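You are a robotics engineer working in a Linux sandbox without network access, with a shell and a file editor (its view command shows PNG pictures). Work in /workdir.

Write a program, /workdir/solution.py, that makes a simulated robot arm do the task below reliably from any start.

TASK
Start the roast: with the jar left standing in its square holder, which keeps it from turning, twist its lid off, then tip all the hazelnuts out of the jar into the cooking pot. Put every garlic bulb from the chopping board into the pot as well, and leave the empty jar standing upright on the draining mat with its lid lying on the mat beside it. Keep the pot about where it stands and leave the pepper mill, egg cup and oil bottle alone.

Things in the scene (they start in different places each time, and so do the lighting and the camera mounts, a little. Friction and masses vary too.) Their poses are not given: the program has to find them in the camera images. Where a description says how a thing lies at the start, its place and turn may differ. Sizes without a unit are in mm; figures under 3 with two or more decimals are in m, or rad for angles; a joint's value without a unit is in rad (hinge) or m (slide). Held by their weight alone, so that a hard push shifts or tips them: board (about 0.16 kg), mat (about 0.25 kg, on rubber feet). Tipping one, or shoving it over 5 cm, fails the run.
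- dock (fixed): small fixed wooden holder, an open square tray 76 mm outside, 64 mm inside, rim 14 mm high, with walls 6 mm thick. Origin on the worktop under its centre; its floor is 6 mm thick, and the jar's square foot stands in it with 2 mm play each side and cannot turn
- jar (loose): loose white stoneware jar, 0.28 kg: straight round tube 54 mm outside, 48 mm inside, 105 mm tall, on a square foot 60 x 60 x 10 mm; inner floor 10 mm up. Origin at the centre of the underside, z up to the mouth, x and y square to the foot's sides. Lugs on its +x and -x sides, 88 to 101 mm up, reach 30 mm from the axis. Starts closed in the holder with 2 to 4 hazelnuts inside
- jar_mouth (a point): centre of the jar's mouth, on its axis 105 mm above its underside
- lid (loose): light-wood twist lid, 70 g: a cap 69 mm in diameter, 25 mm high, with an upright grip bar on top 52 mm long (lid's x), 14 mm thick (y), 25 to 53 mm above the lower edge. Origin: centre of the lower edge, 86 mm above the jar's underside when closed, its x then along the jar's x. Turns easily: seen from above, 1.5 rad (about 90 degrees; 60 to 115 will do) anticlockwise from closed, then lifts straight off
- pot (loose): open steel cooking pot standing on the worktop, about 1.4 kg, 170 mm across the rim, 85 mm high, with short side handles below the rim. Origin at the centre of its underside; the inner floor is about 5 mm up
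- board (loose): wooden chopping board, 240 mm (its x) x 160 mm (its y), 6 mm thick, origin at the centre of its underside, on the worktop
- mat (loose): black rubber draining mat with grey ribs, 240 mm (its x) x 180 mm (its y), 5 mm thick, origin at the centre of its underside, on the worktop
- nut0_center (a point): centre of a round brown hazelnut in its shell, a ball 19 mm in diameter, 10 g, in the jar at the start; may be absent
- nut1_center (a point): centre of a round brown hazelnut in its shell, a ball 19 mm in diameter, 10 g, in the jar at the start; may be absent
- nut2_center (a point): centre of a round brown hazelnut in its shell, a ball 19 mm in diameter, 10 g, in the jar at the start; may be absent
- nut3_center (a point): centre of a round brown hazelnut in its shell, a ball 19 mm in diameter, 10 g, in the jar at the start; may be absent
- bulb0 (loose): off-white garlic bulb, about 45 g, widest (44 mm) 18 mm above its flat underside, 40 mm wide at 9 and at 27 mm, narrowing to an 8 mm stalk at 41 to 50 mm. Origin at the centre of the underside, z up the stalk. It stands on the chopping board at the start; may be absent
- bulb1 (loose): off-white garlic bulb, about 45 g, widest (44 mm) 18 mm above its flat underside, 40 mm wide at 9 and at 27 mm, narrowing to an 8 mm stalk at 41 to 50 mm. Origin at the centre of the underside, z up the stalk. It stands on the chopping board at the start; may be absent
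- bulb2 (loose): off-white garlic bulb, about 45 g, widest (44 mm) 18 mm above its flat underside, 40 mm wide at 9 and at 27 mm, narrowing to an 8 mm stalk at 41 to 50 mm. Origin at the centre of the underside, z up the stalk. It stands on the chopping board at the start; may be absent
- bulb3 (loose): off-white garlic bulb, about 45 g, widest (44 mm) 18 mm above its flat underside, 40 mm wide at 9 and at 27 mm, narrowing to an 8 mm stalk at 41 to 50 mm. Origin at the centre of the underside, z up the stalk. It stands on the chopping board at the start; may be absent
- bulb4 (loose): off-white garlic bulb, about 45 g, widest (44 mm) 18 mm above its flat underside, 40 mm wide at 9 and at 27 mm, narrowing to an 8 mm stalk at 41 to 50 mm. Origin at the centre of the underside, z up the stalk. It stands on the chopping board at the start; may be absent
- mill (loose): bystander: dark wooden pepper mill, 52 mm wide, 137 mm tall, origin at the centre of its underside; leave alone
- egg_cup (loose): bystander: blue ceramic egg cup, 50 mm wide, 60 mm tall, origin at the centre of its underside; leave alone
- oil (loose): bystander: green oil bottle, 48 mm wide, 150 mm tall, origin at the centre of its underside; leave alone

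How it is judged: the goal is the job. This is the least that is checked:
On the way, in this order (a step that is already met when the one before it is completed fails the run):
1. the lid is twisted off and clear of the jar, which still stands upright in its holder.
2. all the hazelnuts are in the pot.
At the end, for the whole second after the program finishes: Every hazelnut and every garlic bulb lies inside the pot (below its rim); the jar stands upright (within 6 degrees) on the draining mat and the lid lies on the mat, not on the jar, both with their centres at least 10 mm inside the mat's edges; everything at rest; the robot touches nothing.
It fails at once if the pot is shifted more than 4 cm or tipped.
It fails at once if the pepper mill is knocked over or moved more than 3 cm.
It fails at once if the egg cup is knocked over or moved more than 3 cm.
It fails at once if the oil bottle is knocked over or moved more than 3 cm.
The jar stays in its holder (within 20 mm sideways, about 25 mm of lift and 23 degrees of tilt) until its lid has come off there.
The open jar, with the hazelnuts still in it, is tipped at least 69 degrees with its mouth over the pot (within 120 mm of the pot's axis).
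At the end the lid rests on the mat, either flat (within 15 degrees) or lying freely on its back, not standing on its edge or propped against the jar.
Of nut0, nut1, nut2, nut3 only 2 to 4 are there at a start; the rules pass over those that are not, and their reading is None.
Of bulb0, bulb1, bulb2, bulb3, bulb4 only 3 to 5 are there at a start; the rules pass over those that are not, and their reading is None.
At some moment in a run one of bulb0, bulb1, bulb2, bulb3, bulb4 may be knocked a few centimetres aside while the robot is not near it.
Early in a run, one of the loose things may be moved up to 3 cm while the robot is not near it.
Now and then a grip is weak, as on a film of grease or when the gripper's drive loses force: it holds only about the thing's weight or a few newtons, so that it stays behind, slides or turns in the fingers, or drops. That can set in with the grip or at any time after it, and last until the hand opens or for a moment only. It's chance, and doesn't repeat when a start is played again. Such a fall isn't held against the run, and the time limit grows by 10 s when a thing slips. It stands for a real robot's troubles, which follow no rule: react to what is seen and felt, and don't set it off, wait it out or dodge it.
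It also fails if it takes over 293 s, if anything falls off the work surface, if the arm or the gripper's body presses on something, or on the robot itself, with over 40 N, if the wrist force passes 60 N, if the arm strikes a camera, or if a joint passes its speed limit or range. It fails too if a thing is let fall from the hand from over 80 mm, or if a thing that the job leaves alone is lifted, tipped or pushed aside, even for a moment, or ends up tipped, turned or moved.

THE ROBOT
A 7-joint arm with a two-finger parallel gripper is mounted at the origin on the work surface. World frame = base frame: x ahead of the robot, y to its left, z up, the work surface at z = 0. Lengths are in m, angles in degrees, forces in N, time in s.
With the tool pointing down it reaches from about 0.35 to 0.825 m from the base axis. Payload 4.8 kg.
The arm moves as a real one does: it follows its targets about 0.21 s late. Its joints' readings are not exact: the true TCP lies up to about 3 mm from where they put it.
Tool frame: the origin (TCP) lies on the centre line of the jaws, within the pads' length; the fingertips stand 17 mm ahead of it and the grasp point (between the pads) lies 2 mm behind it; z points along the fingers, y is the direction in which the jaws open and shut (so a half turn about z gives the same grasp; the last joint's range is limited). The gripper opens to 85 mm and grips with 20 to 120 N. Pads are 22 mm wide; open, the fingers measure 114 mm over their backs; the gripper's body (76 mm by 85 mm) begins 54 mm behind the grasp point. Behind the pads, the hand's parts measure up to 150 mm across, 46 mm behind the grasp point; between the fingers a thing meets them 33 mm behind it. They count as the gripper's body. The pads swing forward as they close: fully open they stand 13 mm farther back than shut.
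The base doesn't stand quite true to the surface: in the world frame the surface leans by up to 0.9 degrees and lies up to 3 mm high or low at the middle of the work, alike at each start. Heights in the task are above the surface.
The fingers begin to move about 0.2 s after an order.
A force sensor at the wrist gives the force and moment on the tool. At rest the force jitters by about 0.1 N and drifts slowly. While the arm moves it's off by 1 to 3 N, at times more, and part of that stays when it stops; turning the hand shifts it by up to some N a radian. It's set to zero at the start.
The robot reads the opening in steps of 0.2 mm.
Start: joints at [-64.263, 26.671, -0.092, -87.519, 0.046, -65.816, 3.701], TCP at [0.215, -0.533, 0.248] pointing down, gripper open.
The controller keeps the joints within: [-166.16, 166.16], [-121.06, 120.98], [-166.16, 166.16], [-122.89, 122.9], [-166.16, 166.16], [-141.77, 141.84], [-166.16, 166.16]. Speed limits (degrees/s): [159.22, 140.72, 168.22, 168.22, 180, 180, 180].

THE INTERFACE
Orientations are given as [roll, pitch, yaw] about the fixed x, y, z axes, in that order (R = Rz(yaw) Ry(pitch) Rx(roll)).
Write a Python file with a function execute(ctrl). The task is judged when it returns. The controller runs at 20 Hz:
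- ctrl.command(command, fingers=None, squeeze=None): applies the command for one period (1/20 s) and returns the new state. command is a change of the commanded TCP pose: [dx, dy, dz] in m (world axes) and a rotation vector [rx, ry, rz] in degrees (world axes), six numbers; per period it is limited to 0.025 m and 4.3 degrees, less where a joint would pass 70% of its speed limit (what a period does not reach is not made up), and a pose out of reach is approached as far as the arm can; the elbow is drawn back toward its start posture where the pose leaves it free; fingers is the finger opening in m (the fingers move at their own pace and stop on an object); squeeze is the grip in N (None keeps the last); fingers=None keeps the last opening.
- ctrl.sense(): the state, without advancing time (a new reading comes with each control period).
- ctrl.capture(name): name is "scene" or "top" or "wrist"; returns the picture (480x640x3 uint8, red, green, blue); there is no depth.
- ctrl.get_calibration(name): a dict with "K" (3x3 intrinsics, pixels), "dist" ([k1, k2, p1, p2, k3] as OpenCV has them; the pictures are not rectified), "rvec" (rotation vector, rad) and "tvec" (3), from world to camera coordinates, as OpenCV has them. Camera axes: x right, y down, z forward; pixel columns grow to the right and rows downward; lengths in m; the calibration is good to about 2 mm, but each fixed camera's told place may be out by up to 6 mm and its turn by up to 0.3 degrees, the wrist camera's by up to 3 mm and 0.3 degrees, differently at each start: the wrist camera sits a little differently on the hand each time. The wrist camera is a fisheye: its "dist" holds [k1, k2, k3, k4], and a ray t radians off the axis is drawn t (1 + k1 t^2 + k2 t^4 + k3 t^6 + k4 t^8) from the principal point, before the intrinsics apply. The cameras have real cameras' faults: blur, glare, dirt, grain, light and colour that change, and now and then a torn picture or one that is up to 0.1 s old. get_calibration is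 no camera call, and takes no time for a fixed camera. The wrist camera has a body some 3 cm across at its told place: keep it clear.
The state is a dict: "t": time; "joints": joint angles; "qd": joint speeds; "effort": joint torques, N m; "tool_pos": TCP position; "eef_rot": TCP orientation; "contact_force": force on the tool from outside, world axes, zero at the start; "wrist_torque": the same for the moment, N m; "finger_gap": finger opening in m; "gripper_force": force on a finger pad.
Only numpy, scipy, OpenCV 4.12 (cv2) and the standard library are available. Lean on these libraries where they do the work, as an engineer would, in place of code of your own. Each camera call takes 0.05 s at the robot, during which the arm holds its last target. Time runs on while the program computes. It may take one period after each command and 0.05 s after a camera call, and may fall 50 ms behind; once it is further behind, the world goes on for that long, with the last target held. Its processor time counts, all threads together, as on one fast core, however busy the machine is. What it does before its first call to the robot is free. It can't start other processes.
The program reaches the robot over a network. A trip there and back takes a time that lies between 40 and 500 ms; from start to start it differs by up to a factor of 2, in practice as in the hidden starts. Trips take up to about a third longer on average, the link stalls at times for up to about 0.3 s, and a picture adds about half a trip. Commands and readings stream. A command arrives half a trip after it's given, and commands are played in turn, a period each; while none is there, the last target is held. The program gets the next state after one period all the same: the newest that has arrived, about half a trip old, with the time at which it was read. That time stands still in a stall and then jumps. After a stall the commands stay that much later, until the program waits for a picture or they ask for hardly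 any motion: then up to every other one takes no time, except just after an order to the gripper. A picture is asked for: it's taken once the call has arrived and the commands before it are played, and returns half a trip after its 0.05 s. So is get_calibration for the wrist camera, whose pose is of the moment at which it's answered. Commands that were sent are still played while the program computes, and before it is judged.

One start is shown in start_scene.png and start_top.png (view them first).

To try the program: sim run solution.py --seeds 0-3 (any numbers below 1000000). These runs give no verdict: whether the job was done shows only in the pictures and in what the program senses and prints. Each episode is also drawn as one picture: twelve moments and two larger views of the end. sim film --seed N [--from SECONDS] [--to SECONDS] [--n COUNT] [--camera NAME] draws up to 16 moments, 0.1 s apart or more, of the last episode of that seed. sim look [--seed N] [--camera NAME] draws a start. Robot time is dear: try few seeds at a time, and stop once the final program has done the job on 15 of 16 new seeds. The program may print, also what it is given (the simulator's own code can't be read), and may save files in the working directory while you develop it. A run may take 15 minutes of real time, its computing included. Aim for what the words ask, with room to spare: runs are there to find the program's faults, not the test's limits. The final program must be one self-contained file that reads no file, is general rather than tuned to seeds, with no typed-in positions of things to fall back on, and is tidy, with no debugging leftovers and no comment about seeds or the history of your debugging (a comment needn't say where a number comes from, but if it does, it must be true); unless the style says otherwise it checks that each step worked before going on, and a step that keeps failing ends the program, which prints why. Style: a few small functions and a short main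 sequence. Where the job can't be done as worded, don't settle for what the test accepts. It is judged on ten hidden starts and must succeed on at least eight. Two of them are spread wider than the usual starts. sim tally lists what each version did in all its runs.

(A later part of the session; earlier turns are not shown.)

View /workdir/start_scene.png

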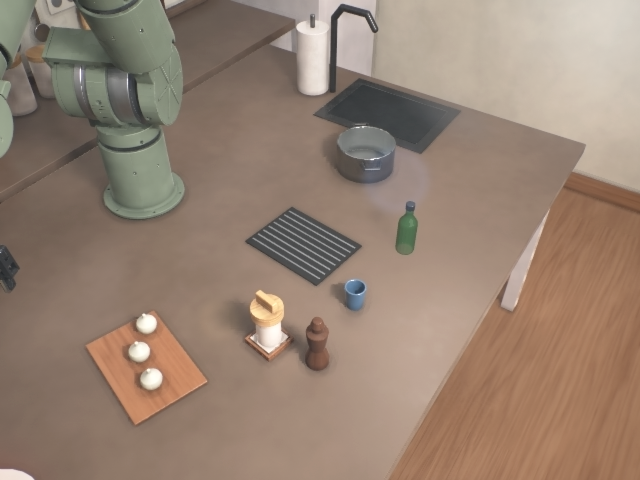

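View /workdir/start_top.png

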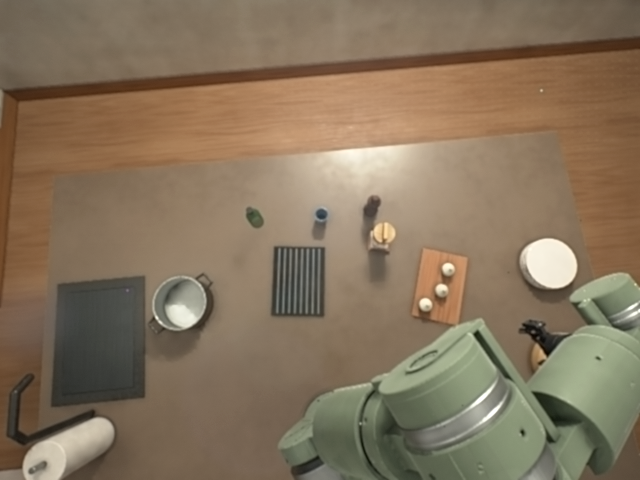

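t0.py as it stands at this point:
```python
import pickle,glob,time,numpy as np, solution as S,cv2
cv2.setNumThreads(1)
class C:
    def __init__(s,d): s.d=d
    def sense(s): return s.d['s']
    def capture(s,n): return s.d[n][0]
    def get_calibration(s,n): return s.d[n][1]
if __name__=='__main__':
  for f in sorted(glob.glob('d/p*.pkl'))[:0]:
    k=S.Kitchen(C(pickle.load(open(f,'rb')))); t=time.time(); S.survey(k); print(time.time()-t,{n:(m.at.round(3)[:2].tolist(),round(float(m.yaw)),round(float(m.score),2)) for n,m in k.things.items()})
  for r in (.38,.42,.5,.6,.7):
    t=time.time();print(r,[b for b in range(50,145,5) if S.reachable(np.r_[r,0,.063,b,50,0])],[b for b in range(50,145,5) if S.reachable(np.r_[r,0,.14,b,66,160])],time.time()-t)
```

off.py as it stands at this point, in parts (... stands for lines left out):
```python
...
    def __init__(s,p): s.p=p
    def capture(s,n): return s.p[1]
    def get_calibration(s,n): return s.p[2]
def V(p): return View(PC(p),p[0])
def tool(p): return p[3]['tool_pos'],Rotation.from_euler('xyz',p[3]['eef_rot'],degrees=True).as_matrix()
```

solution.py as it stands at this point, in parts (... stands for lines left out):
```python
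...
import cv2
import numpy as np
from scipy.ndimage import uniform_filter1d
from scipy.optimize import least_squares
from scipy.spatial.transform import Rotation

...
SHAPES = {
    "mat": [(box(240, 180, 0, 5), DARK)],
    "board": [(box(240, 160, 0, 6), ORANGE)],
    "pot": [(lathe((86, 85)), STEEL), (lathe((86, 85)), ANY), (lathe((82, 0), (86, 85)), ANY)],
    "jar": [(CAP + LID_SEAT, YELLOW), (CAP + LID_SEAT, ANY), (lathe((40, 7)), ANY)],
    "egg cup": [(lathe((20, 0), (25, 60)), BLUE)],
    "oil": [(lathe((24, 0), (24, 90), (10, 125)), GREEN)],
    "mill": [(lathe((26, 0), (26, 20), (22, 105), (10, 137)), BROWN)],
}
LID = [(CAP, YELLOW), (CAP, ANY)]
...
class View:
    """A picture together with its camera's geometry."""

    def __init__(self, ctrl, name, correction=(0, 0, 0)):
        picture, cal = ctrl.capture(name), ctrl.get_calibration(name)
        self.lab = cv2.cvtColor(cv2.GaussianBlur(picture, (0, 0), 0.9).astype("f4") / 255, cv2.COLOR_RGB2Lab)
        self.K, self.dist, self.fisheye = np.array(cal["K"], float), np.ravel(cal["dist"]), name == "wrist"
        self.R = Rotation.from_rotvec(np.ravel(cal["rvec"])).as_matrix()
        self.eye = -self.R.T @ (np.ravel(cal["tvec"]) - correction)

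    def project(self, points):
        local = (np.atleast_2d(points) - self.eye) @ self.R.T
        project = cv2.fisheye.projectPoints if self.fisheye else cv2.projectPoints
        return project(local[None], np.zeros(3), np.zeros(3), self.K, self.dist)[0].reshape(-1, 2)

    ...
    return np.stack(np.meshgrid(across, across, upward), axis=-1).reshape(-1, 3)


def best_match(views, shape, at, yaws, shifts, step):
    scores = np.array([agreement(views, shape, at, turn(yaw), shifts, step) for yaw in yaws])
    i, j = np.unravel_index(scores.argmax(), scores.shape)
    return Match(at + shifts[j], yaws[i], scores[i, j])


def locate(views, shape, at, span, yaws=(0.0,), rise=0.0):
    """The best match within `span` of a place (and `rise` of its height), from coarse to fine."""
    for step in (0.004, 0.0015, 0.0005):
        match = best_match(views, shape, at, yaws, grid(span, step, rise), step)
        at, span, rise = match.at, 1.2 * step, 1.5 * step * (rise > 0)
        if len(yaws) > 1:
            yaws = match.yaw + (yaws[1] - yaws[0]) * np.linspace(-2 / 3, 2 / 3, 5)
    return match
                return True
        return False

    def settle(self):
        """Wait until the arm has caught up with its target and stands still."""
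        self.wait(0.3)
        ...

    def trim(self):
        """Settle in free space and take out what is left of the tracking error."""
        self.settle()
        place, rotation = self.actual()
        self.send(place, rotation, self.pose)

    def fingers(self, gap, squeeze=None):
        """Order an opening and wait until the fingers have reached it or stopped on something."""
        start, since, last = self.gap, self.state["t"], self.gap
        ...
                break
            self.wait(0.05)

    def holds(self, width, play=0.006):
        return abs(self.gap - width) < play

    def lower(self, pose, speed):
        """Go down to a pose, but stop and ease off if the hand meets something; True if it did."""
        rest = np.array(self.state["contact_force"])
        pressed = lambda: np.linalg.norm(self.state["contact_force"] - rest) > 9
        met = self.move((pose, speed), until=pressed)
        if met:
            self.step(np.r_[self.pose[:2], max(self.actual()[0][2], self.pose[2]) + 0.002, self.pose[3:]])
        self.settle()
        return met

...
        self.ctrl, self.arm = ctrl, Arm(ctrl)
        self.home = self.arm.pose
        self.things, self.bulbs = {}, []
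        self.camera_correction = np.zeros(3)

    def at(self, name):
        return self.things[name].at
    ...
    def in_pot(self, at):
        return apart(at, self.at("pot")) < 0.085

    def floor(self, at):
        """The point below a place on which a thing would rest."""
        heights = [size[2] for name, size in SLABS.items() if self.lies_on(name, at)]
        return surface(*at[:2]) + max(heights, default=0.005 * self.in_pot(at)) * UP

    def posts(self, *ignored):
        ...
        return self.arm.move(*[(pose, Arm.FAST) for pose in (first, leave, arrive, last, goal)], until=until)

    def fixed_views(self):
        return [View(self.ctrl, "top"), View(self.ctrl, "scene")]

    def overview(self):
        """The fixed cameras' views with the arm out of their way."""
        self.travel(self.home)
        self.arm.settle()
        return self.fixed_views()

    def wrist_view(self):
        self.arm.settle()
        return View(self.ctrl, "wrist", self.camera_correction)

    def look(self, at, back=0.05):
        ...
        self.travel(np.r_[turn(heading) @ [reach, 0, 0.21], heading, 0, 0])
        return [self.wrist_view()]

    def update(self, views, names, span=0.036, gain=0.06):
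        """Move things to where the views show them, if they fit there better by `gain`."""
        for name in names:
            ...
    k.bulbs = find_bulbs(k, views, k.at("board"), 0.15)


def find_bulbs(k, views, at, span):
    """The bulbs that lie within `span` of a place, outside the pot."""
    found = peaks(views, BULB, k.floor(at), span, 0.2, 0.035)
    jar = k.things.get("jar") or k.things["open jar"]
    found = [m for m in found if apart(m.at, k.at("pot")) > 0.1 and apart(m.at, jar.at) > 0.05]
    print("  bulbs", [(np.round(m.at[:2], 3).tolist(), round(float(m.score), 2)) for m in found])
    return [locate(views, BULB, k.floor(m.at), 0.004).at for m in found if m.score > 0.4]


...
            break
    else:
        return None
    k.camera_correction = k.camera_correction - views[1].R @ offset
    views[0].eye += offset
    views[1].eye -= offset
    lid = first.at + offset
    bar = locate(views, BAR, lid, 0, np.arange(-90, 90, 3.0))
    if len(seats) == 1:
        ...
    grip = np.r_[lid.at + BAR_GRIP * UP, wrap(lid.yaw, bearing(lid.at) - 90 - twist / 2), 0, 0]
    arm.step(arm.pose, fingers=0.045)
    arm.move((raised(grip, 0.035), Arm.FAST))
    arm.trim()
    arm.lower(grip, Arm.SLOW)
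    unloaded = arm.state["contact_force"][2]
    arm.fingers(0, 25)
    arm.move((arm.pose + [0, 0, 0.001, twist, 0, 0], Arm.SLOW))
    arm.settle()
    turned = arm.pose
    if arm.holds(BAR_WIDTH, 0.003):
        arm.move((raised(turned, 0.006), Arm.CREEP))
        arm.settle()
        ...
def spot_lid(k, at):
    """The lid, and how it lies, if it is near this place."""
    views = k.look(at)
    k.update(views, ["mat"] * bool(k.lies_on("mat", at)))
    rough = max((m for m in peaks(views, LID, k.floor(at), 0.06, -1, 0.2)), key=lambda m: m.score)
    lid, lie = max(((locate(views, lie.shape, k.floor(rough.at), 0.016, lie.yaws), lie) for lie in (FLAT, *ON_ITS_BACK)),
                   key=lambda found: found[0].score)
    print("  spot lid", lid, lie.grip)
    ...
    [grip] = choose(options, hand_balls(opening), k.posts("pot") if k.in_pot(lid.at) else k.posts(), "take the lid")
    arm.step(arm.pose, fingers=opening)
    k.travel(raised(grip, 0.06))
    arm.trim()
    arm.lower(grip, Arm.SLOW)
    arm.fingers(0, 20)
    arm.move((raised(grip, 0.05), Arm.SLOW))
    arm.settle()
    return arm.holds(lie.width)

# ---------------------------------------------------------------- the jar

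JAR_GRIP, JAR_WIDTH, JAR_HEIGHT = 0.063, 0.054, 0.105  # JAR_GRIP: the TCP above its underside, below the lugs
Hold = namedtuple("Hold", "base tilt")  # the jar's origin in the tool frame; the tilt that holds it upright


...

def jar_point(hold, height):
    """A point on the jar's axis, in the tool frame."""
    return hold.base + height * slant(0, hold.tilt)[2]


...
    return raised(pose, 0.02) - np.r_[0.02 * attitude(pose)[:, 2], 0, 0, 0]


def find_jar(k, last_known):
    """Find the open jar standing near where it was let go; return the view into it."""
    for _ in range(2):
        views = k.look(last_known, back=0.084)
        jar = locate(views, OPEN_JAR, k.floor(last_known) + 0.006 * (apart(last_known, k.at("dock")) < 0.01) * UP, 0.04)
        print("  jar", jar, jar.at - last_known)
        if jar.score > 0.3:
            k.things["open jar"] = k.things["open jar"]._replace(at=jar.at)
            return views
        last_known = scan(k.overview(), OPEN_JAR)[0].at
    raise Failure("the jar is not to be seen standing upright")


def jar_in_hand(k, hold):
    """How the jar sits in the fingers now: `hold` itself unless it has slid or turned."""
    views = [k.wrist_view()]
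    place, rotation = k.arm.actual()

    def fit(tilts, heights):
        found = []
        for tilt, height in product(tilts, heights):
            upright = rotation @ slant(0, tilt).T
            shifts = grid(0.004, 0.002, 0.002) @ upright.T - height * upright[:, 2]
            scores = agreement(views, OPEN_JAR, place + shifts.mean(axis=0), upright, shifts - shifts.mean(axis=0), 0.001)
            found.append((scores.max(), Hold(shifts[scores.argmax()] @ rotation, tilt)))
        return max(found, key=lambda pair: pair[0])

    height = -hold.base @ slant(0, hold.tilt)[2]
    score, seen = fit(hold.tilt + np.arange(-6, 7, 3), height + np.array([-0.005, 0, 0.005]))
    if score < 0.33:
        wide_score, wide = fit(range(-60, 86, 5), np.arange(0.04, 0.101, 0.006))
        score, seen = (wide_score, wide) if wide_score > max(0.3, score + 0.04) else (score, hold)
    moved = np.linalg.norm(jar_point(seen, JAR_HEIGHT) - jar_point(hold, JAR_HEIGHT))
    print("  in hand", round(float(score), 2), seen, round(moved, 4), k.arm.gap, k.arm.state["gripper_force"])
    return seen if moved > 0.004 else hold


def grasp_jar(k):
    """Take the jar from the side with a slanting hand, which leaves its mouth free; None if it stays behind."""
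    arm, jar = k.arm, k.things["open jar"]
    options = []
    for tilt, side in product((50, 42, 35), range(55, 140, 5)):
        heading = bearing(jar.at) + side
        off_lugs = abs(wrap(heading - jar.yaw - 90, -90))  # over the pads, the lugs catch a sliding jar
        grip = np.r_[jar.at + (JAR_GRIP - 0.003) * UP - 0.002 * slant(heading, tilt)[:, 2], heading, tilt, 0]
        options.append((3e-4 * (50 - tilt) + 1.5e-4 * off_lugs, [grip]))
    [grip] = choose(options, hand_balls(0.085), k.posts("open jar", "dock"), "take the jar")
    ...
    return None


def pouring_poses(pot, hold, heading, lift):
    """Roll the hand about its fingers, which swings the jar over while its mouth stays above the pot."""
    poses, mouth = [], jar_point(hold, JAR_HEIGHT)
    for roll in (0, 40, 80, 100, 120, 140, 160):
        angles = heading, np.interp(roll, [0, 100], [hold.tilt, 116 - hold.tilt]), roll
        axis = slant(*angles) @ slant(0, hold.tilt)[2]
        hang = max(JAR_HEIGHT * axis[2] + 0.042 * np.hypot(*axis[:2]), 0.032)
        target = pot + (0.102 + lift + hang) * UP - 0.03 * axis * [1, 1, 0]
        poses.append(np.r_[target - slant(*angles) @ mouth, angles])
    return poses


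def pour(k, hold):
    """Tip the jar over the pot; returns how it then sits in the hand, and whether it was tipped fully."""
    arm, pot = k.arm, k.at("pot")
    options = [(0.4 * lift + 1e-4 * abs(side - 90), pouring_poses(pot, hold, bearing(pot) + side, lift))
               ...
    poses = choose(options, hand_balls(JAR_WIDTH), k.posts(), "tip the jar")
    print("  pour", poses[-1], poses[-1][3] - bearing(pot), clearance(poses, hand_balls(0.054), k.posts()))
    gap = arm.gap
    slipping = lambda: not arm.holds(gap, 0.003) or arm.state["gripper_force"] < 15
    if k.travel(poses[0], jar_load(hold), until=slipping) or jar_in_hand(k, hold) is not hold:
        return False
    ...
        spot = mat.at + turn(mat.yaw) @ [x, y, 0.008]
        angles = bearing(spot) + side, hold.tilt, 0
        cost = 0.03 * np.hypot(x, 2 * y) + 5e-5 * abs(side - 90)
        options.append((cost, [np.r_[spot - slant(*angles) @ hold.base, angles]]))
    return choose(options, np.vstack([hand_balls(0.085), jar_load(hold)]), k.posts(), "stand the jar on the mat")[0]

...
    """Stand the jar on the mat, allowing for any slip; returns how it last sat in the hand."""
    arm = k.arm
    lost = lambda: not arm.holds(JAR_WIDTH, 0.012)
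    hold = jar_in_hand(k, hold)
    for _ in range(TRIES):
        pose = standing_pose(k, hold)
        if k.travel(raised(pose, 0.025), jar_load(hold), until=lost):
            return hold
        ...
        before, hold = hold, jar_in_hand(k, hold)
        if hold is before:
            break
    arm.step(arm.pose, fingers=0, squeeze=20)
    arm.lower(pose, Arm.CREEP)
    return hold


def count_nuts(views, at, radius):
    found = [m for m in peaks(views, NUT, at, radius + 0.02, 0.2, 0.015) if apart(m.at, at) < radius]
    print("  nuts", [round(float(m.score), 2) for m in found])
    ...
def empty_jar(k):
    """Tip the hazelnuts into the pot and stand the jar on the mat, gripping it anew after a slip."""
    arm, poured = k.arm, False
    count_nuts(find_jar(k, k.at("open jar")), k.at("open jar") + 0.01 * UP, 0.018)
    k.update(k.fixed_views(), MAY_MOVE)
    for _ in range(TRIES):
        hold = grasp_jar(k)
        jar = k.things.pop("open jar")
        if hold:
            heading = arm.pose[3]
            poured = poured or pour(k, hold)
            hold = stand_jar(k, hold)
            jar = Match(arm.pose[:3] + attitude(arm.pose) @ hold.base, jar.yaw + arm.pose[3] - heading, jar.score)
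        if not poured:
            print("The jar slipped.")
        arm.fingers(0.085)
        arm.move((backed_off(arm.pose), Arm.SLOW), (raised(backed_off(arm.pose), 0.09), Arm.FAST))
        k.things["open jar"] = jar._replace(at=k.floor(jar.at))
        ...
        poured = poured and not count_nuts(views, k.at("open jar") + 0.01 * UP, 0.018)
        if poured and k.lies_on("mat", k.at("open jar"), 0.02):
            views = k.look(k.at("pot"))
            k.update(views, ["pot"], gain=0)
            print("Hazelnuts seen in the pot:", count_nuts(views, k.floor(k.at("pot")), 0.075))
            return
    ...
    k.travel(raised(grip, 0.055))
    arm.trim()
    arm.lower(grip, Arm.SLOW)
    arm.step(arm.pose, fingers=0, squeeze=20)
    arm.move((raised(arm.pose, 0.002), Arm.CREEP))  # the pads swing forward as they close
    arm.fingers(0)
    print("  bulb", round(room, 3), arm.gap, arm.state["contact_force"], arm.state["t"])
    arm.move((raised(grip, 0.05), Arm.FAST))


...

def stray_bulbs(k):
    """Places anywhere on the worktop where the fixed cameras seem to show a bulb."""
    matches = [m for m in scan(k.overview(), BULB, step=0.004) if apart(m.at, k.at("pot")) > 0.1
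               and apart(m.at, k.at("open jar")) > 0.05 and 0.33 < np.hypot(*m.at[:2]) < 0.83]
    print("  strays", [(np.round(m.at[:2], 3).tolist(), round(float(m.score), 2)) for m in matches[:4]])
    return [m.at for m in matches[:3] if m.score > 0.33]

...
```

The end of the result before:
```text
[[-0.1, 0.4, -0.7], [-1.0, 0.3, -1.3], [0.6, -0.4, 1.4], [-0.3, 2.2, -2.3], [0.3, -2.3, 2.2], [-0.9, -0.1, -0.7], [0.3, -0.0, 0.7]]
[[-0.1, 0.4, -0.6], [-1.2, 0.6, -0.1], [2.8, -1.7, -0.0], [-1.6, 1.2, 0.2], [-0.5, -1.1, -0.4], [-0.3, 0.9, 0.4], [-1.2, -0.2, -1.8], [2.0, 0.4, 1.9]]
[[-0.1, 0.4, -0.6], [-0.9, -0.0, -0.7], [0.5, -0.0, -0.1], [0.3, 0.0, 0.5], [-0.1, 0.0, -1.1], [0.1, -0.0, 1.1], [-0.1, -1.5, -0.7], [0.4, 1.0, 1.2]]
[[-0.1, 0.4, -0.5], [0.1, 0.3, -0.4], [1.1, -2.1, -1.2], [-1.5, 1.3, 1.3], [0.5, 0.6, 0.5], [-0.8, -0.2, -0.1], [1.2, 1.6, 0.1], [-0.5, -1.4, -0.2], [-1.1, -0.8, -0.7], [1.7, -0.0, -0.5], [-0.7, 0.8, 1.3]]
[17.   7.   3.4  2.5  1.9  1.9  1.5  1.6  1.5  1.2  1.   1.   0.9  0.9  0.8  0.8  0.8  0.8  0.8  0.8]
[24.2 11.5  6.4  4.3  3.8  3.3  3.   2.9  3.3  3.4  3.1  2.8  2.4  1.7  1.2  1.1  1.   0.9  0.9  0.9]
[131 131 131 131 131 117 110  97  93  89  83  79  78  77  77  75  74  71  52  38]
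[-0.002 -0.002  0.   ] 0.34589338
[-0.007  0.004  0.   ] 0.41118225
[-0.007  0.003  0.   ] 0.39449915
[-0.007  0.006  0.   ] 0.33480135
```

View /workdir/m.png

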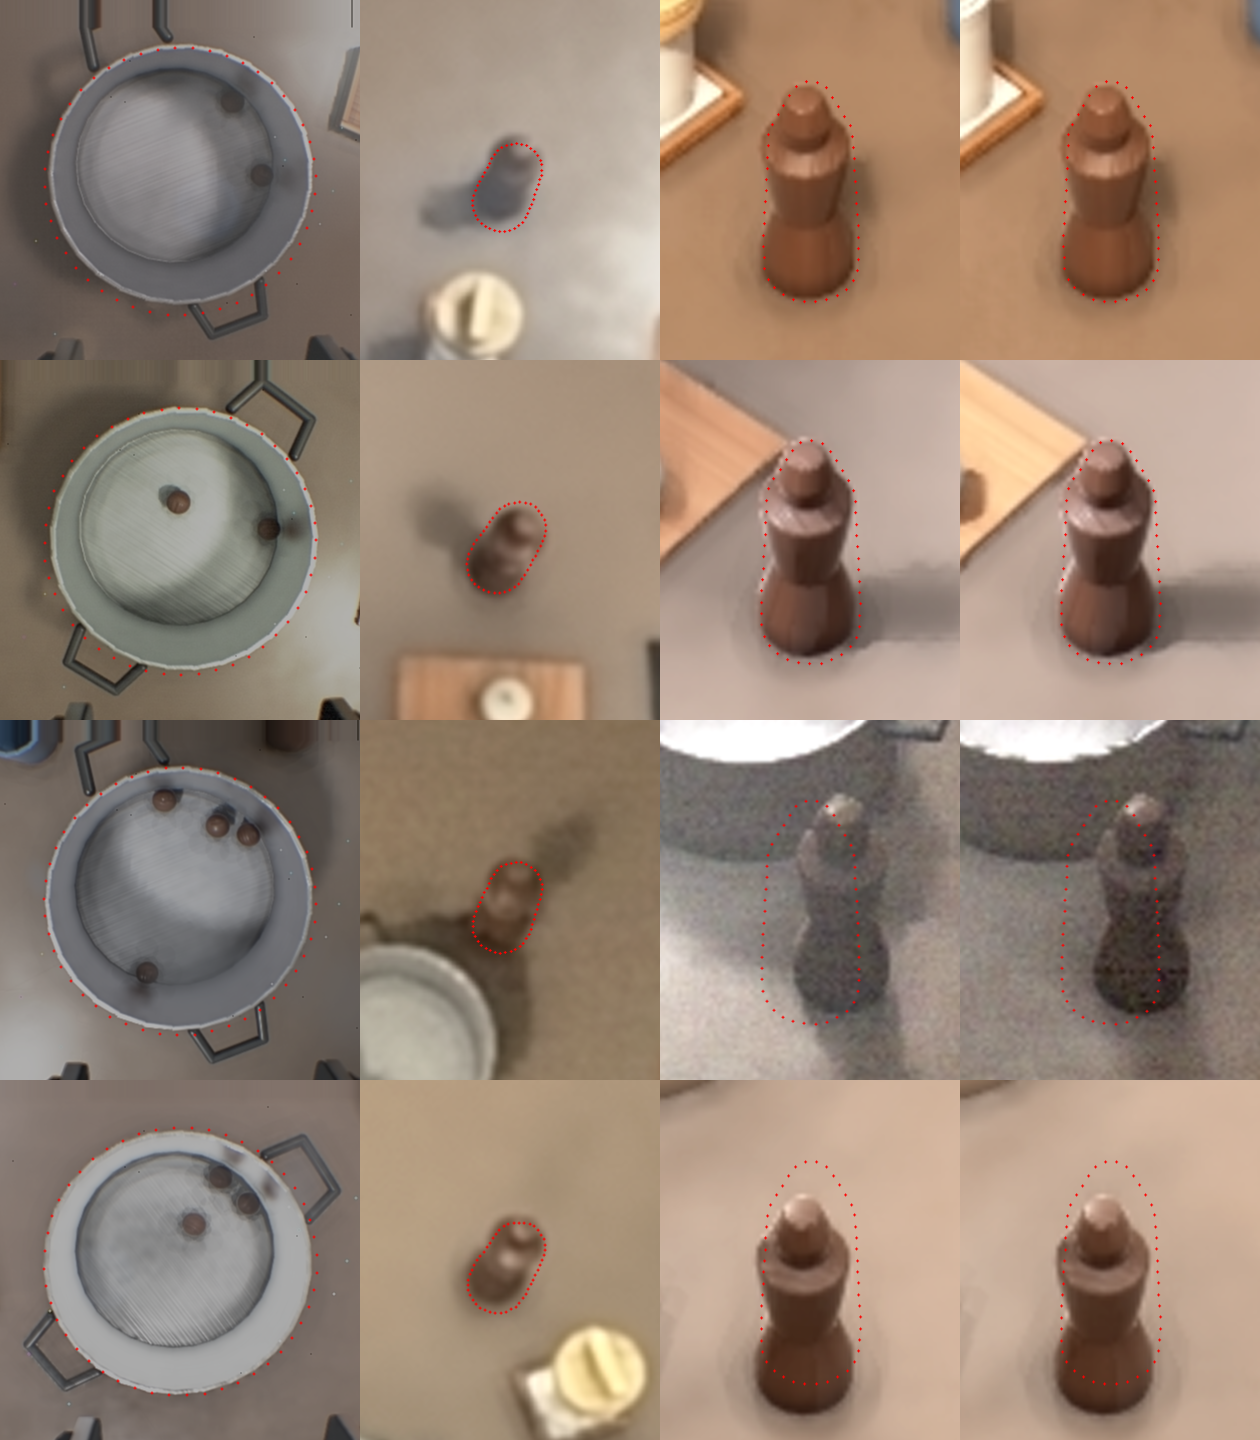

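```bash
cd /workdir; cat > ed.py <<'E'
class Ed:
    def __init__(s,f='solution.py'): s.f=f; s.s=open(f).read()
    def rep(s,a,b,n=1):
        assert s.s.count(a)>=1,a
        assert n==0 or s.s.count(a)==n,(s.s.count(a),a)
        s.s=s.s.replace(a,b)
    def cut(s,a,z,b):
        i=s.s.index(a); j=s.s.index(z,i+1); s.s=s.s[:i]+b+s.s[j:]
    def save(s): open(s.f,'w').write(s.s)
E
cat > edit2.py <<'E'
from ed import Ed
e=Ed()
e.rep('from scipy.optimize import least_squares','from scipy.optimize import least_squares, minimize')
e.rep('"pot": [(lathe((86, 85)), STEEL), (lathe((86, 85)), ANY), (lathe((82, 0), (86, 85)), ANY)],','"pot": [(lathe((84, 85)), STEEL), (lathe((84, 85)), ANY), (lathe((81, 0), (84, 85)), ANY)],')
e.rep('"mill": [(lathe((26, 0), (26, 20), (22, 105), (10, 137)), BROWN)],','"mill": [(lathe((26, 0), (24, 15), (21, 108), (9, 137)), BROWN), (lathe((26, 0), (18, 55)), BROWN)],')
e.cut('def grid(','def best_match','''def grid(span, step):
    across = step * np.arange(-round(span / step), round(span / step) + 1)
    return np.stack(np.meshgrid(across, across, 0), axis=-1).reshape(-1, 3)


''')
e.cut('def locate(','        if len(yaws) > 1','''def locate(views, shape, at, span, yaws=(0.0,)):
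    """The best match within `span` of a place, from coarse to fine."""
    for step in (0.004, 0.0015, 0.0005):
        match = best_match(views, shape, at, yaws, grid(span, step), step)
        at, span = match.at, 1.2 * step
''')
e.cut('    def settle(self):','    def fingers(','''    def settle(self, within=0.004):
        """Wait until the arm stands still at its target, and make up for any motion that it left out."""
        self.wait(0.25)
        for _ in range(40):
            place, rotation = self.actual()
            miss = np.linalg.norm(place - self.pose[:3])
            if miss < within and np.abs(self.state["qd"]).max() < 1.0:
                return
            self.wait(0.05)
        if miss > 0.004 and np.linalg.norm(self.state["contact_force"]) < 8:
            self.send(place, rotation, self.pose)
            self.wait(0.6)

''')
e.rep('    def holds(self','''    def grip(self, width):
        """Close lightly and slowly on a thing; lift it at once, as the pads swing forward and press it down."""
        for gap in [*np.linspace(self.gap, width + 0.008, 5), *np.arange(width + 0.007, width - 0.005, -0.001), 0]:
            self.step(self.pose, fingers=gap, squeeze=20)

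    def holds(self''')
e.rep('def lower(self, pose, speed):','def lower(self, pose, speed, within=0.004):')
e.rep('''        self.settle()
        return met''','''        self.settle(within)''')
e.rep('but stop and ease off if the hand meets something; True if it did.','but stop and ease off if the hand meets something.')
e.rep('''        met = self.move((pose, speed), until=pressed)
        if met:''','''        if self.move((pose, speed), until=pressed):''')
e.rep('arm.trim()','arm.settle()',0)
# cameras
e.rep('''        self.camera_correction = np.zeros(3)
''','''        self.camera_shifts = {name: np.zeros(3) for name in ("top", "scene", "wrist")}  # in camera axes
''')
e.rep('''        return [View(self.ctrl, "top"), View(self.ctrl, "scene")]''','''        return [View(self.ctrl, name, self.camera_shifts[name]) for name in ("top", "scene")]''')
e.rep('View(self.ctrl, "wrist", self.camera_correction)','View(self.ctrl, "wrist", self.camera_shifts["wrist"])')
e.rep('def __init__(self, ctrl, name, correction=(0, 0, 0)):','def __init__(self, ctrl, name, shift):')
e.rep('self.K, self.dist, self.fisheye = np.array(cal["K"], float), np.ravel(cal["dist"]), name == "wrist"','self.name, self.K, self.dist = name, np.array(cal["K"], float), np.ravel(cal["dist"])')
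e.rep('if self.fisheye else','if self.name == "wrist" else')
e.rep('(np.ravel(cal["tvec"]) - correction)','(np.ravel(cal["tvec"]) - shift)')
e.rep('    def overview(self):','''    def correct(self, view, shift):
        """Move a camera's told place, for this view and all later ones."""
        view.eye = view.eye + shift
        self.camera_shifts[view.name] = self.camera_shifts[view.name] + view.R @ shift

    def overview(self):''')
e.cut('    def update(','def find_bulbs','''    def refind(self, views, name, span):
        old = self.things[name]
        yaws = old.yaw + np.arange(-12, 13, 4) if name in SLABS else (0.0,)
        return locate(views, SHAPES[name], surface(*old.at[:2]), span, yaws)

    def update(self, views, names, gain=0.1):
        """Follow things that were moved: those that the views show elsewhere, and better by `gain`."""
        for name in names:
            new, stay = self.refind(views, name, 0.036), self.refind(views, name, 0)
            print("  update", name, np.round(new.at - self.at(name), 3), round(float(new.score), 2), round(float(stay.score), 2))
            if new.score > max(0.25, stay.score + gain):
                self.things[name] = new


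def survey(k):
    """Find every thing with the fixed cameras, and bring the two into agreement."""
    views = k.fixed_views()
    for name, shape in SHAPES.items():
        matches = scan(views, shape, np.arange(-90, 90, 7.5), 0.2, 0.009) if name in SLABS else scan(views, shape)
        k.things[name] = next(m for m in matches if all(apart(m.at, other.at) > 0.05 for other in k.things.values()))
    top, scene = (np.array([k.refind([view], name, 0.016).at for name in SHAPES]) for view in views)
    disagreement = np.median(top - scene, axis=0) * [1, 1, 0]
    k.correct(views[0], -0.4 * disagreement)
    k.correct(views[1], 0.6 * disagreement)
    for name in SHAPES:
        k.things[name] = k.refind(views, name, 0.016)
        print("  found", name, k.things[name].at, round(k.things[name].yaw), round(float(k.things[name].score), 2))
        if k.things[name].score < 0.25:
            raise Failure(f"the {name} is not to be seen")
    k.things["dock"] = k.things["jar"]
    k.bulbs = find_bulbs(k, views, k.at("board"), 0.15)


''')
e.cut('    jar = k.things.get("jar")','    print("  bulbs"','''    found = [m for m in found if k.is_open_ground(m.at)]
''')
e.rep('for m in found if m.score > 0.4]','for m in found if m.score > 0.36]')
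e.rep('    def floor(self, at):','''    def is_open_ground(self, at):
        """Whether a place is within reach and not taken up by a standing thing."""
        taken = {"pot": 0.1, "jar": 0.045, "open jar": 0.045, "lid": 0.04, "egg cup": 0.035, "oil": 0.035, "mill": 0.035}
        return 0.32 < np.hypot(*at[:2]) < 0.83 and all(apart(at, m.at) > taken.get(name, 0) for name, m in self.things.items())

    def floor(self, at):''')
e.rep('''    k.camera_correction = k.camera_correction - views[1].R @ offset
    views[0].eye += offset
    views[1].eye -= offset
''','''    k.correct(views[0], offset)
    views[1].eye = views[1].eye - offset
''')
e.rep('''    arm.lower(grip, Arm.SLOW)
    unloaded = arm.state["contact_force"][2]
    arm.fingers(0, 25)
''','''    arm.lower(grip, Arm.SLOW, within=0.001)
    unloaded = arm.state["contact_force"][2]
    arm.grip(BAR_WIDTH)
''')
e.rep('if arm.holds(BAR_WIDTH, 0.003):','if arm.holds(BAR_WIDTH, 0.003) and arm.state["gripper_force"] > FIRM:')
e.rep('TRIES = 4\n','TRIES = 4\nFIRM = 10  # N on a pad; less than this is a weak grip\n')
e.rep('arm.state["gripper_force"] < 15','arm.state["gripper_force"] < FIRM')
e.rep('''    k.update(views, ["mat"] * bool(k.lies_on("mat", at)))
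    rough = max((m for m in peaks(views, LID, k.floor(at), 0.06, -1, 0.2)), key=lambda m: m.score)
''','''    rough = best_match(views, LID, k.floor(at), [0.0], grid(0.06, 0.004), 0.004)
''')
e.rep('''    arm.fingers(0, 20)
    arm.move((raised(grip, 0.05), Arm.SLOW))''','''    arm.grip(lie.width)
    arm.move((raised(grip, 0.05), Arm.SLOW))''')
# jar
e.cut('Hold = namedtuple','def slant','''Hold = namedtuple("Hold", "mouth tilt")  # the jar's mouth in the tool frame; the tilt that holds it upright


''')
e.rep('return hold.base + height * slant(0, hold.tilt)[2]','return hold.mouth + (height - JAR_HEIGHT) * slant(0, hold.tilt)[2]')
e.rep('slant(*angles) @ hold.base','slant(*angles) @ jar_point(hold, 0)')
e.rep('attitude(arm.pose) @ hold.base','attitude(arm.pose) @ jar_point(hold, 0)')
e.rep('''    poses, mouth = [], jar_point(hold, JAR_HEIGHT)
''','''    poses = []
''')
e.rep('slant(*angles) @ mouth','slant(*angles) @ hold.mouth')
e.cut('def find_jar(','def grasp_jar','''def find_jar(k, last_known):
    """Find the open jar standing near where it was let go; returns the view into it."""
    for _ in range(2):
        views = k.look(last_known, back=0.084)
        jar = locate(views, OPEN_JAR, k.floor(last_known), 0.04)
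        print("  jar", jar, jar.at - last_known)
        if jar.score > 0.28:
            docked = apart(jar.at, k.at("dock")) < 0.006
            k.things["open jar"] = k.things["open jar"]._replace(at=k.floor(k.at("dock") if docked else jar.at))
            return views
        last_known = scan(k.overview(), OPEN_JAR)[0].at
    raise Failure("the jar is not to be seen standing upright")


def fit_hold(view, place, rotation, guesses):
    """Refine the best of some guesses at how the jar sits in the hand; returns its score and the hold."""
    def scores(hold, shifts):
        at, upright = place + rotation @ jar_point(hold, 0), rotation @ slant(0, hold.tilt).T
        return agreement([view], OPEN_JAR, at, upright, shifts @ rotation.T, 0.001)

    shifts = grid(0.006, 0.0015)
    rough = np.array([scores(guess, shifts) for guess in guesses])
    i, j = np.unravel_index(rough.argmax(), rough.shape)
    start = np.r_[guesses[i].mouth + shifts[j], guesses[i].tilt]
    simplex = np.vstack([start, start + np.diag([0.001, 0.001, 0.002, 2])])
    best = minimize(lambda x: -scores(Hold(x[:3], x[3]), np.zeros((1, 3)))[0], start, method="Nelder-Mead",
                    options={"initial_simplex": simplex, "maxfev": 90})
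    return -best.fun, Hold(best.x[:3], best.x[3])


def jar_in_hand(k, hold, play=0.005):
    """How the jar sits in the hand now: `hold` itself unless its mouth has moved by more than `play`."""
    view, axis = k.wrist_view(), slant(0, hold.tilt)[2]
    near = [Hold(hold.mouth + slide * axis, hold.tilt + a) for slide in np.arange(-.009, .007, .003) for a in (-4, 0, 4)]
    score, seen = fit_hold(view, *k.arm.actual(), near)
    if score < 0.28:
        anyhow = [Hold(out * slant(0, tilt)[2], tilt) for tilt in range(-60, 86, 6) for out in np.arange(.012, .07, .006)]
        other_score, other = fit_hold(view, *k.arm.actual(), anyhow)
        seen = other if other_score > max(0.3, score + 0.05) else hold
    print("  in hand", round(float(score), 2), seen.mouth, round(seen.tilt, 1), round(np.linalg.norm(seen.mouth - hold.mouth), 4), k.arm.gap, round(k.arm.state["gripper_force"]))
    return seen if np.linalg.norm(seen.mouth - hold.mouth) > play else hold


''')
e.rep('''        return surface(*at[:2]) + max(heights, default=0.005 * self.in_pot(at)) * UP''','''        heights += [0.005 * self.in_pot(at), 0.006 * (apart(at, self.at("dock")) < 0.012)]
        return surface(*at[:2]) + max(heights) * UP''')
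e.rep('(JAR_GRIP - 0.003) * UP','JAR_GRIP * UP')
e.rep('JAR_GRIP, JAR_WIDTH, JAR_HEIGHT = 0.063,','JAR_GRIP, JAR_WIDTH, JAR_HEIGHT = 0.061,')
e.cut('''    arm.lower(grip, Arm.SLOW)
    arm.fingers(0, 30)''','def pouring_poses','''    arm.lower(grip, Arm.SLOW, within=0.001)
    before = jar_in_hand(k, Hold((jar.at + JAR_HEIGHT * UP - grip[:3]) @ attitude(grip), grip[4]), play=0)
    arm.grip(JAR_WIDTH)
    arm.move((raised(arm.pose, 0.007), Arm.CREEP))
    hold = jar_in_hand(k, before, play=0)
    slide = (before.mouth - hold.mouth) @ slant(0, grip[4])[2]
    print("  slide", slide, arm.state["contact_force"])
    if slide > 0.0045 or not arm.holds(JAR_WIDTH, 0.009) or arm.state["gripper_force"] < FIRM:
        return None
    arm.move((raised(arm.pose, 0.021), (0.04, 25)))
    arm.step(arm.pose, fingers=0, squeeze=60)
    arm.wait(0.3)
    return hold._replace(tilt=grip[4])


''')
e.rep('''    hold = jar_in_hand(k, hold)
    for _ in range(TRIES):
        pose = standing''','''    for _ in range(TRIES):
        pose = standing''')
e.rep('''"""Tip the jar over the pot; returns how it then sits in the hand, and whether it was tipped fully."""''','''"""Tip the jar over the pot and right it again; False if it slips."""''')
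e.rep('''            poured = poured or pour(k, hold)
            hold = stand_jar(k, hold)''','''            if not poured:
                poured = pour(k, hold)
            hold = stand_jar(k, hold if poured else jar_in_hand(k, hold))''')
e.rep('''    count_nuts(find_jar(k, k.at("open jar")), k.at("open jar") + 0.01 * UP, 0.018)
''','''    find_jar(k, k.at("open jar"))
''')
e.rep('k.update(views, ["pot"], gain=0)','k.update(views, ["pot"], gain=0)')
e.rep('''    arm.step(arm.pose, fingers=0, squeeze=20)
    arm.move((raised(arm.pose, 0.002), Arm.CREEP))  # the pads swing forward as they close
    arm.fingers(0)
    print("  bulb", round(room, 3), arm.gap, arm.state["contact_force"], arm.state["t"])
    arm.move((raised(grip, 0.05), Arm.FAST))
''','''    arm.grip(BULB_WIDTH)
    arm.move((raised(grip, 0.012), Arm.SLOW), (raised(grip, 0.05), Arm.FAST))
    arm.settle()
    print("  bulb", round(room, 3), arm.gap, arm.state["t"])
''')
e.cut('    matches = [m for m in scan(k.overview(), BULB','    print("  strays"','''    matches = [m for m in scan(k.overview(), BULB, step=0.004) if k.is_open_ground(m.at)]
''')
e.save()
E
python3 edit2.py; sed -i 's/return View(PC(p),p\[0\])/return View(PC(p),p[0],np.zeros(3))/' off.py; cat > t3.py <<'E'
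from off import *
import glob
class A: 
    gap=0; state={'gripper_force':0}
class K: pass
for f in sorted(glob.glob('d/r*.pkl')):
    log,pics=pickle.load(open(f,'rb')); print(f); hold=None
    for p in pics:
        if p[0]=='wrist' and abs(p[3]['eef_rot'][1])>30 and abs(p[3]['eef_rot'][0])>170:
            k=K(); k.arm=A(); k.wrist_view=lambda:V(p); k.arm.actual=lambda:tool(p); t=time.time()
            hold=jar_in_hand(k,hold or Hold(.044*slant(0,50)[2],50),0)
    print(time.time()-t)
    views=[V(pics[0]),V(pics[1])]; pot=scan(views,SHAPES['pot'])[0]
    p=min((p for p in pics if p[0]=='wrist' and abs(p[3]['eef_rot'][1])<5),key=lambda p:apart(p[3]['tool_pos'],pot.at)); v=V(p)
    print([(r,round(float(locate([v],[(lathe((r,85)),STEEL),(lathe((r,85)),ANY)],surface(*pot.at[:2]),.02).score),2)) for r in (81,82,83,84,85,86)])
E
OMP_NUM_THREADS=1 python3 t3.py; sed -i 's/\[:0\]:/:/; /for r in/,$d' t0.py; OMP_NUM_THREADS=1 python3 t0.py | grep -v found | cut -c1-330
```

```text
d/r1799220986535.pkl
  in hand 0.45 [ 0.035  0.001 -0.029] 49.7 0.0015 0 0
  in hand 0.52 [ 0.036  0.001 -0.028] 49.9 0.0011 0 0
  in hand 0.52 [ 0.036  0.001 -0.028] 49.6 0.0002 0 0
  in hand 0.48 [ 0.036  0.001 -0.028] 49.9 0.0001 0 0
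  in hand 0.48 [ 0.036  0.001 -0.028] 49.5 0.0005 0 0
  in hand 0.52 [ 0.035  0.001 -0.028] 49.2 0.0008 0 0
0.12652325630187988
[(81, 0.51), (82, 0.6), (83, 0.63), (84, 0.56), (85, 0.37), (86, 0.31)]
d/r1799221511959.pkl
  in hand 0.37 [ 0.04  -0.001 -0.027] 55.6 0.0063 0 0
  in hand 0.36 [ 0.04  -0.001 -0.027] 56.5 0.0002 0 0
  in hand 0.3 [ 0.041 -0.001 -0.028] 57.4 0.0014 0 0
  in hand 0.32 [ 0.039 -0.    -0.025] 53.1 0.0038 0 0
  in hand 0.4 [ 0.038 -0.    -0.023] 49.5 0.0021 0 0
  in hand 0.45 [ 0.037 -0.001 -0.023] 49.4 0.0006 0 0
0.11470866203308105
[(81, 0.62), (82, 0.65), (83, 0.59), (84, 0.42), (85, 0.35), (86, 0.32)]
d/r1799221511988.pkl
  in hand 0.49 [ 0.033  0.    -0.029] 50.0 0.0014 0 0
  in hand 0.5 [ 0.033  0.    -0.029] 50.0 0.0002 0 0
  in hand 0.46 [ 0.035  0.    -0.027] 50.2 0.0035 0 0
  in hand 0.46 [ 0.035  0.001 -0.026] 50.2 0.001 0 0
  in hand 0.43 [ 0.034  0.001 -0.026] 50.1 0.0008 0 0
  in hand 0.42 [ 0.035  0.    -0.027] 49.5 0.0006 0 0
  in hand 0.45 [ 0.035  0.001 -0.027] 49.6 0.0001 0 0
  in hand 0.47 [ 0.035  0.001 -0.027] 49.3 0.0002 0 0
0.1493995189666748
[(81, 0.49), (82, 0.59), (83, 0.68), (84, 0.66), (85, 0.53), (86, 0.38)]
d/r1799221512001.pkl
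  in hand 0.53 [ 0.031 -0.001 -0.027] 49.5 0.0029 0 0
  in hand 0.49 [ 0.031 -0.001 -0.027] 49.1 0.0003 0 0
  in hand 0.49 [ 0.032 -0.001 -0.027] 50.0 0.0005 0 0
  in hand 0.51 [ 0.031 -0.001 -0.028] 47.8 0.0013 0 0
  in hand 0.51 [ 0.03  -0.001 -0.027] 47.7 0.0004 0 0
  in hand 0.53 [ 0.03  -0.001 -0.027] 47.6 0.0003 0 0
0.124725341796875
[(81, 0.55), (82, 0.63), (83, 0.65), (84, 0.63), (85, 0.46), (86, 0.35)]
d/r1799221512096.pkl
  in hand 0.48 [ 0.034  0.001 -0.026] 49.7 0.0027 0 0
  in hand 0.49 [ 0.034  0.001 -0.026] 49.6 0.0002 0 0
  in hand 0.44 [ 0.034  0.001 -0.026] 49.8 0.0002 0 0
  in hand 0.41 [ 0.034  0.001 -0.027] 49.0 0.0007 0 0
  in hand 0.41 [ 0.034  0.001 -0.026] 49.0 0.0001 0 0
  in hand 0.46 [ 0.033  0.001 -0.026] 48.8 0.0009 0 0
0.12268805503845215
[(81, 0.38), (82, 0.47), (83, 0.59), (84, 0.59), (85, 0.42), (86, 0.31)]
  bulbs [([0.499, 0.422], 0.72), ([0.541, 0.482], 0.72), ([0.441, 0.508], 0.7), ([0.567, 0.396], 0.69), ([0.417, 0.436], 0.68), ([0.443, 0.342], 0.21)]
6.822373867034912 {'mat': ([0.412, 0.185], -6, 0.76), 'board': ([0.511, 0.448], -21, 0.5), 'pot': ([0.629, -0.239], 0, 0.59), 'jar': ([0.573, -0.05], 0, 0.57), 'egg cup': ([0.704, 0.047], 0, 0.65), 'oil': ([0.706, 0.196], 0, 0.56), 'mill': ([0.844, -0.104], 0, 0.6), 'dock': ([0.573, -0.05], 0, 0.57)}
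  bulbs [([0.65, -0.104], 0.74), ([0.578, -0.102], 0.72), ([0.514, -0.062], 0.68), ([0.534, 0.01], 0.22), ([0.712, 0.02], 0.21)]
6.565180540084839 {'mat': ([0.465, 0.365], 0, 0.69), 'board': ([0.564, -0.076], 9, 0.61), 'pot': ([0.558, 0.128], 0, 0.6), 'jar': ([0.452, -0.327], 0, 0.6), 'egg cup': ([0.729, -0.012], 0, 0.72), 'oil': ([0.734, 0.213], 0, 0.69), 'mill': ([0.697, -0.217], 0, 0.54), 'dock': ([0.452, -0.327], 0, 0.6)}
  bulbs [([0.409, 0.35], 0.78), ([0.493, 0.356], 0.78), ([0.353, 0.426], 0.75)]
6.933576345443726 {'mat': ([0.499, -0.117], -2, 0.71), 'board': ([0.409, 0.402], 0, 0.61), 'pot': ([0.622, 0.139], 0, 0.67), 'jar': ([0.535, -0.316], 0, 0.66), 'egg cup': ([0.718, 0.013], 0, 0.72), 'oil': ([0.735, 0.306], 0, 0.78), 'mill': ([0.683, -0.201], 0, 0.59), 'dock': ([0.535, -0.316], 0, 0.66)}
  bulbs [([0.534, 0.231], 0.78), ([0.48, 0.297], 0.76), ([0.399, 0.313], 0.74), ([0.44, 0.389], 0.73), ([0.542, 0.393], 0.22), ([0.41, 0.221], 0.2)]
7.276696443557739 {'mat': ([0.376, -0.433], 3, 0.59), 'board': ([0.49, 0.311], -31, 0.56), 'pot': ([0.56, 0.015], 0, 0.62), 'jar': ([0.459, -0.223], 0, 0.67), 'egg cup': ([0.728, 0.025], 0, 0.74), 'oil': ([0.735, 0.252], 0, 0.61), 'mill': ([0.744, -0.199], 0, 0.59), 'dock': ([0.459, -0.223], 0, 0.67)}
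  bulbs [([0.557, 0.208], 0.81), ([0.469, 0.202], 0.8), ([0.627, 0.186], 0.79), ([0.475, 0.282], 0.79), ([0.555, 0.28], 0.79), ([0.591, 0.1], 0.26), ([0.689, 0.198], 0.23), ([0.535, 0.128], 0.22)]
6.895395994186401 {'mat': ([0.452, -0.445], 8, 0.48), 'board': ([0.545, 0.238], -3, 0.47), 'pot': ([0.567, 0.001], 0, 0.65), 'jar': ([0.53, -0.185], 0, 0.69), 'egg cup': ([0.751, 0.043], 0, 0.77), 'oil': ([0.72, 0.232], 0, 0.66), 'mill': ([0.67, -0.191], 0, 0.6), 'dock': ([0.53, -0.185], 0, 0.69)}
  bulbs [([0.471, -0.305], 0.77), ([0.536, -0.339], 0.77), ([0.438, -0.379], 0.76), ([0.367, -0.357], 0.76), ([0.388, -0.279], 0.75)]
7.089234352111816 {'mat': ([0.569, 0.231], 6, 0.78), 'board': ([0.458, -0.345], -19, 0.55), 'pot': ([0.536, -0.071], 0, 0.67), 'jar': ([0.39, 0.464], 0, 0.59), 'egg cup': ([0.709, -0.015], 0, 0.73), 'oil': ([0.752, 0.179], 0, 0.66), 'mill': ([0.713, -0.172], 0, 0.64), 'dock': ([0.39, 0.464], 0, 0.59)}
  bulbs [([0.414, 0.24], 0.8), ([0.548, 0.28], 0.8), ([0.48, 0.312], 0.77), ([0.546, 0.18], 0.29), ([0.344, 0.242], 0.24), ([0.52, 0.394], 0.2)]
7.200395107269287 {'mat': ([0.436, -0.45], 5, 0.78), 'board': ([0.482, 0.274], 19, 0.66), 'pot': ([0.604, -0.186], 0, 0.67), 'jar': ([0.601, 0.108], 0, 0.62), 'egg cup': ([0.696, 0.045], 0, 0.74), 'oil': ([0.723, 0.219], 0, 0.73), 'mill': ([0.747, -0.162], 0, 0.54), 'dock': ([0.601, 0.108], 0, 0.62)}
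  bulbs [([0.484, -0.265], 0.81), ([0.412, -0.227], 0.8), ([0.518, -0.333], 0.8)]
6.914399147033691 {'mat': ([0.599, 0.384], 1, 0.72), 'board': ([0.462, -0.277], -22, 0.63), 'pot': ([0.495, -0.021], 0, 0.59), 'jar': ([0.55, 0.138], 0, 0.63), 'egg cup': ([0.719, 0.014], 0, 0.76), 'oil': ([0.695, 0.22], 0, 0.67), 'mill': ([0.705, -0.209], 0, 0.67), 'dock': ([0.55, 0.138], 0, 0.63)}
  bulbs [([0.52, 0.277], 0.8), ([0.448, 0.271], 0.8), ([0.594, 0.307], 0.79), ([0.52, 0.351], 0.77), ([0.444, 0.363], 0.76)]
7.062767505645752 {'mat': ([0.448, -0.434], -1, 0.74), 'board': ([0.52, 0.321], 1, 0.47), 'pot': ([0.514, -0.092], 0, 0.66), 'jar': ([0.427, 0.1], 0, 0.64), 'egg cup': ([0.721, 0.03], 0, 0.71), 'oil': ([0.741, 0.204], 0, 0.69), 'mill': ([0.709, -0.227], 0, 0.61), 'dock': ([0.427, 0.1], 0, 0.64)}
  bulbs [([0.592, 0.379], 0.72), ([0.448, 0.423], 0.68), ([0.54, 0.437], 0.68), ([0.562, 0.299], 0.23), ([0.624, 0.289], 0.23)]
6.896122932434082 {'mat': ([0.598, 0.178], 5, 0.78), 'board': ([0.534, 0.439], -13, 0.5), 'pot': ([0.452, -0.043], 0, 0.67), 'jar': ([0.604, -0.346], 0, 0.63), 'egg cup': ([0.766, -0.023], 0, 0.74), 'oil': ([0.83, 0.155], 0, 0.67), 'mill': ([0.69, -0.182], 0, 0.69), 'dock': ([0.604, -0.346], 0, 0.63)}
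  bulbs [([0.528, -0.35], 0.76), ([0.562, -0.441], 0.76), ([0.484, -0.419], 0.76), ([0.406, -0.403], 0.72), ([0.436, -0.317], 0.7), ([0.476, -0.277], 0.23)]
6.7963056564331055 {'mat': ([0.449, 0.336], 8, 0.77), 'board': ([0.5, -0.383], -18, 0.61), 'pot': ([0.468, 0.027], 0, 0.67), 'jar': ([0.447, -0.193], 0, 0.63), 'egg cup': ([0.736, -0.027], 0, 0.75), 'oil': ([0.734, 0.203], 0, 0.67), 'mill': ([0.68, -0.2], 0, 0.64), 'dock': ([0.447, -0.193], 0, 0.63)}
  bulbs [([0.52, -0.254], 0.77), ([0.578, -0.206], 0.76), ([0.596, -0.286], 0.75), ([0.446, -0.242], 0.73), ([0.47, -0.164], 0.7)]
6.1851420402526855 {'mat': ([0.48, 0.276], 5, 0.69), 'board': ([0.54, -0.222], -16, 0.5), 'pot': ([0.475, -0.447], 0, 0.6), 'jar': ([0.579, 0.006], 0, 0.6), 'egg cup': ([0.702, -0.007], 0, 0.71), 'oil': ([0.677, 0.165], 0, 0.7), 'mill': ([0.735, -0.159], 0, 0.59), 'dock': ([0.579, 0.006], 0, 0.6)}
  bulbs [([0.42, 0.343], 0.85), ([0.5, 0.367], 0.84), ([0.501, 0.449], 0.84), ([0.573, 0.397], 0.83), ([0.505, 0.297], 0.22)]
6.894081115722656 {'mat': ([0.414, -0.115], -1, 0.76), 'board': ([0.48, 0.409], 23, 0.59), 'pot': ([0.484, -0.408], 0, 0.61), 'jar': ([0.572, 0.194], 0, 0.64), 'egg cup': ([0.691, 0.034], 0, 0.75), 'oil': ([0.684, 0.186], 0, 0.7), 'mill': ([0.715, -0.17], 0, 0.63), 'dock': ([0.572, 0.194], 0, 0.64)}
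  bulbs [([0.66, 0.07], 0.76), ([0.57, 0.04], 0.75), ([0.576, 0.118], 0.72), ([0.62, -0.07], 0.21)]
7.084350347518921 {'mat': ([0.384, 0.237], -2, 0.72), 'board': ([0.638, 0.048], -14, 0.59), 'pot': ([0.456, -0.116], 0, 0.6), 'jar': ([0.569, -0.424], 0, 0.64), 'egg cup': ([0.821, -0.152], 0, 0.72), 'oil': ([0.693, 0.229], 0, 0.62), 'mill': ([0.692, -0.168], 0, 0.57), 'dock': ([0.569, -0.424], 0, 0.64)}
  bulbs [([0.367, -0.27], 0.82), ([0.443, -0.294], 0.81), ([0.489, -0.37], 0.81), ([0.335, -0.352], 0.81), ([0.415, -0.376], 0.8)]
7.081002712249756 {'mat': ([0.409, 0.467], 1, 0.73), 'board': ([0.425, -0.336], -17, 0.48), 'pot': ([0.461, 0.19], 0, 0.61), 'jar': ([0.493, -0.131], 0, 0.66), 'egg cup': ([0.662, 0.008], 0, 0.74), 'oil': ([0.66, 0.225], 0, 0.66), 'mill': ([0.699, -0.25], 0, 0.61), 'dock': ([0.493, -0.131], 0, 0.66)}
  bulbs [([0.554, 0.095], 0.81), ([0.664, 0.083], 0.8), ([0.67, 0.157], 0.8), ([0.51, 0.185], 0.79)]
6.766615629196167 {'mat': ([0.526, 0.44], 7, 0.68), 'board': ([0.59, 0.129], -6, 0.57), 'pot': ([0.62, -0.218], 0, 0.61), 'jar': ([0.497, -0.078], 0, 0.64), 'egg cup': ([0.727, -0.034], 0, 0.75), 'oil': ([0.707, 0.285], 0, 0.66), 'mill': ([0.759, -0.166], 0, 0.66), 'dock': ([0.497, -0.078], 0, 0.64)}
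```

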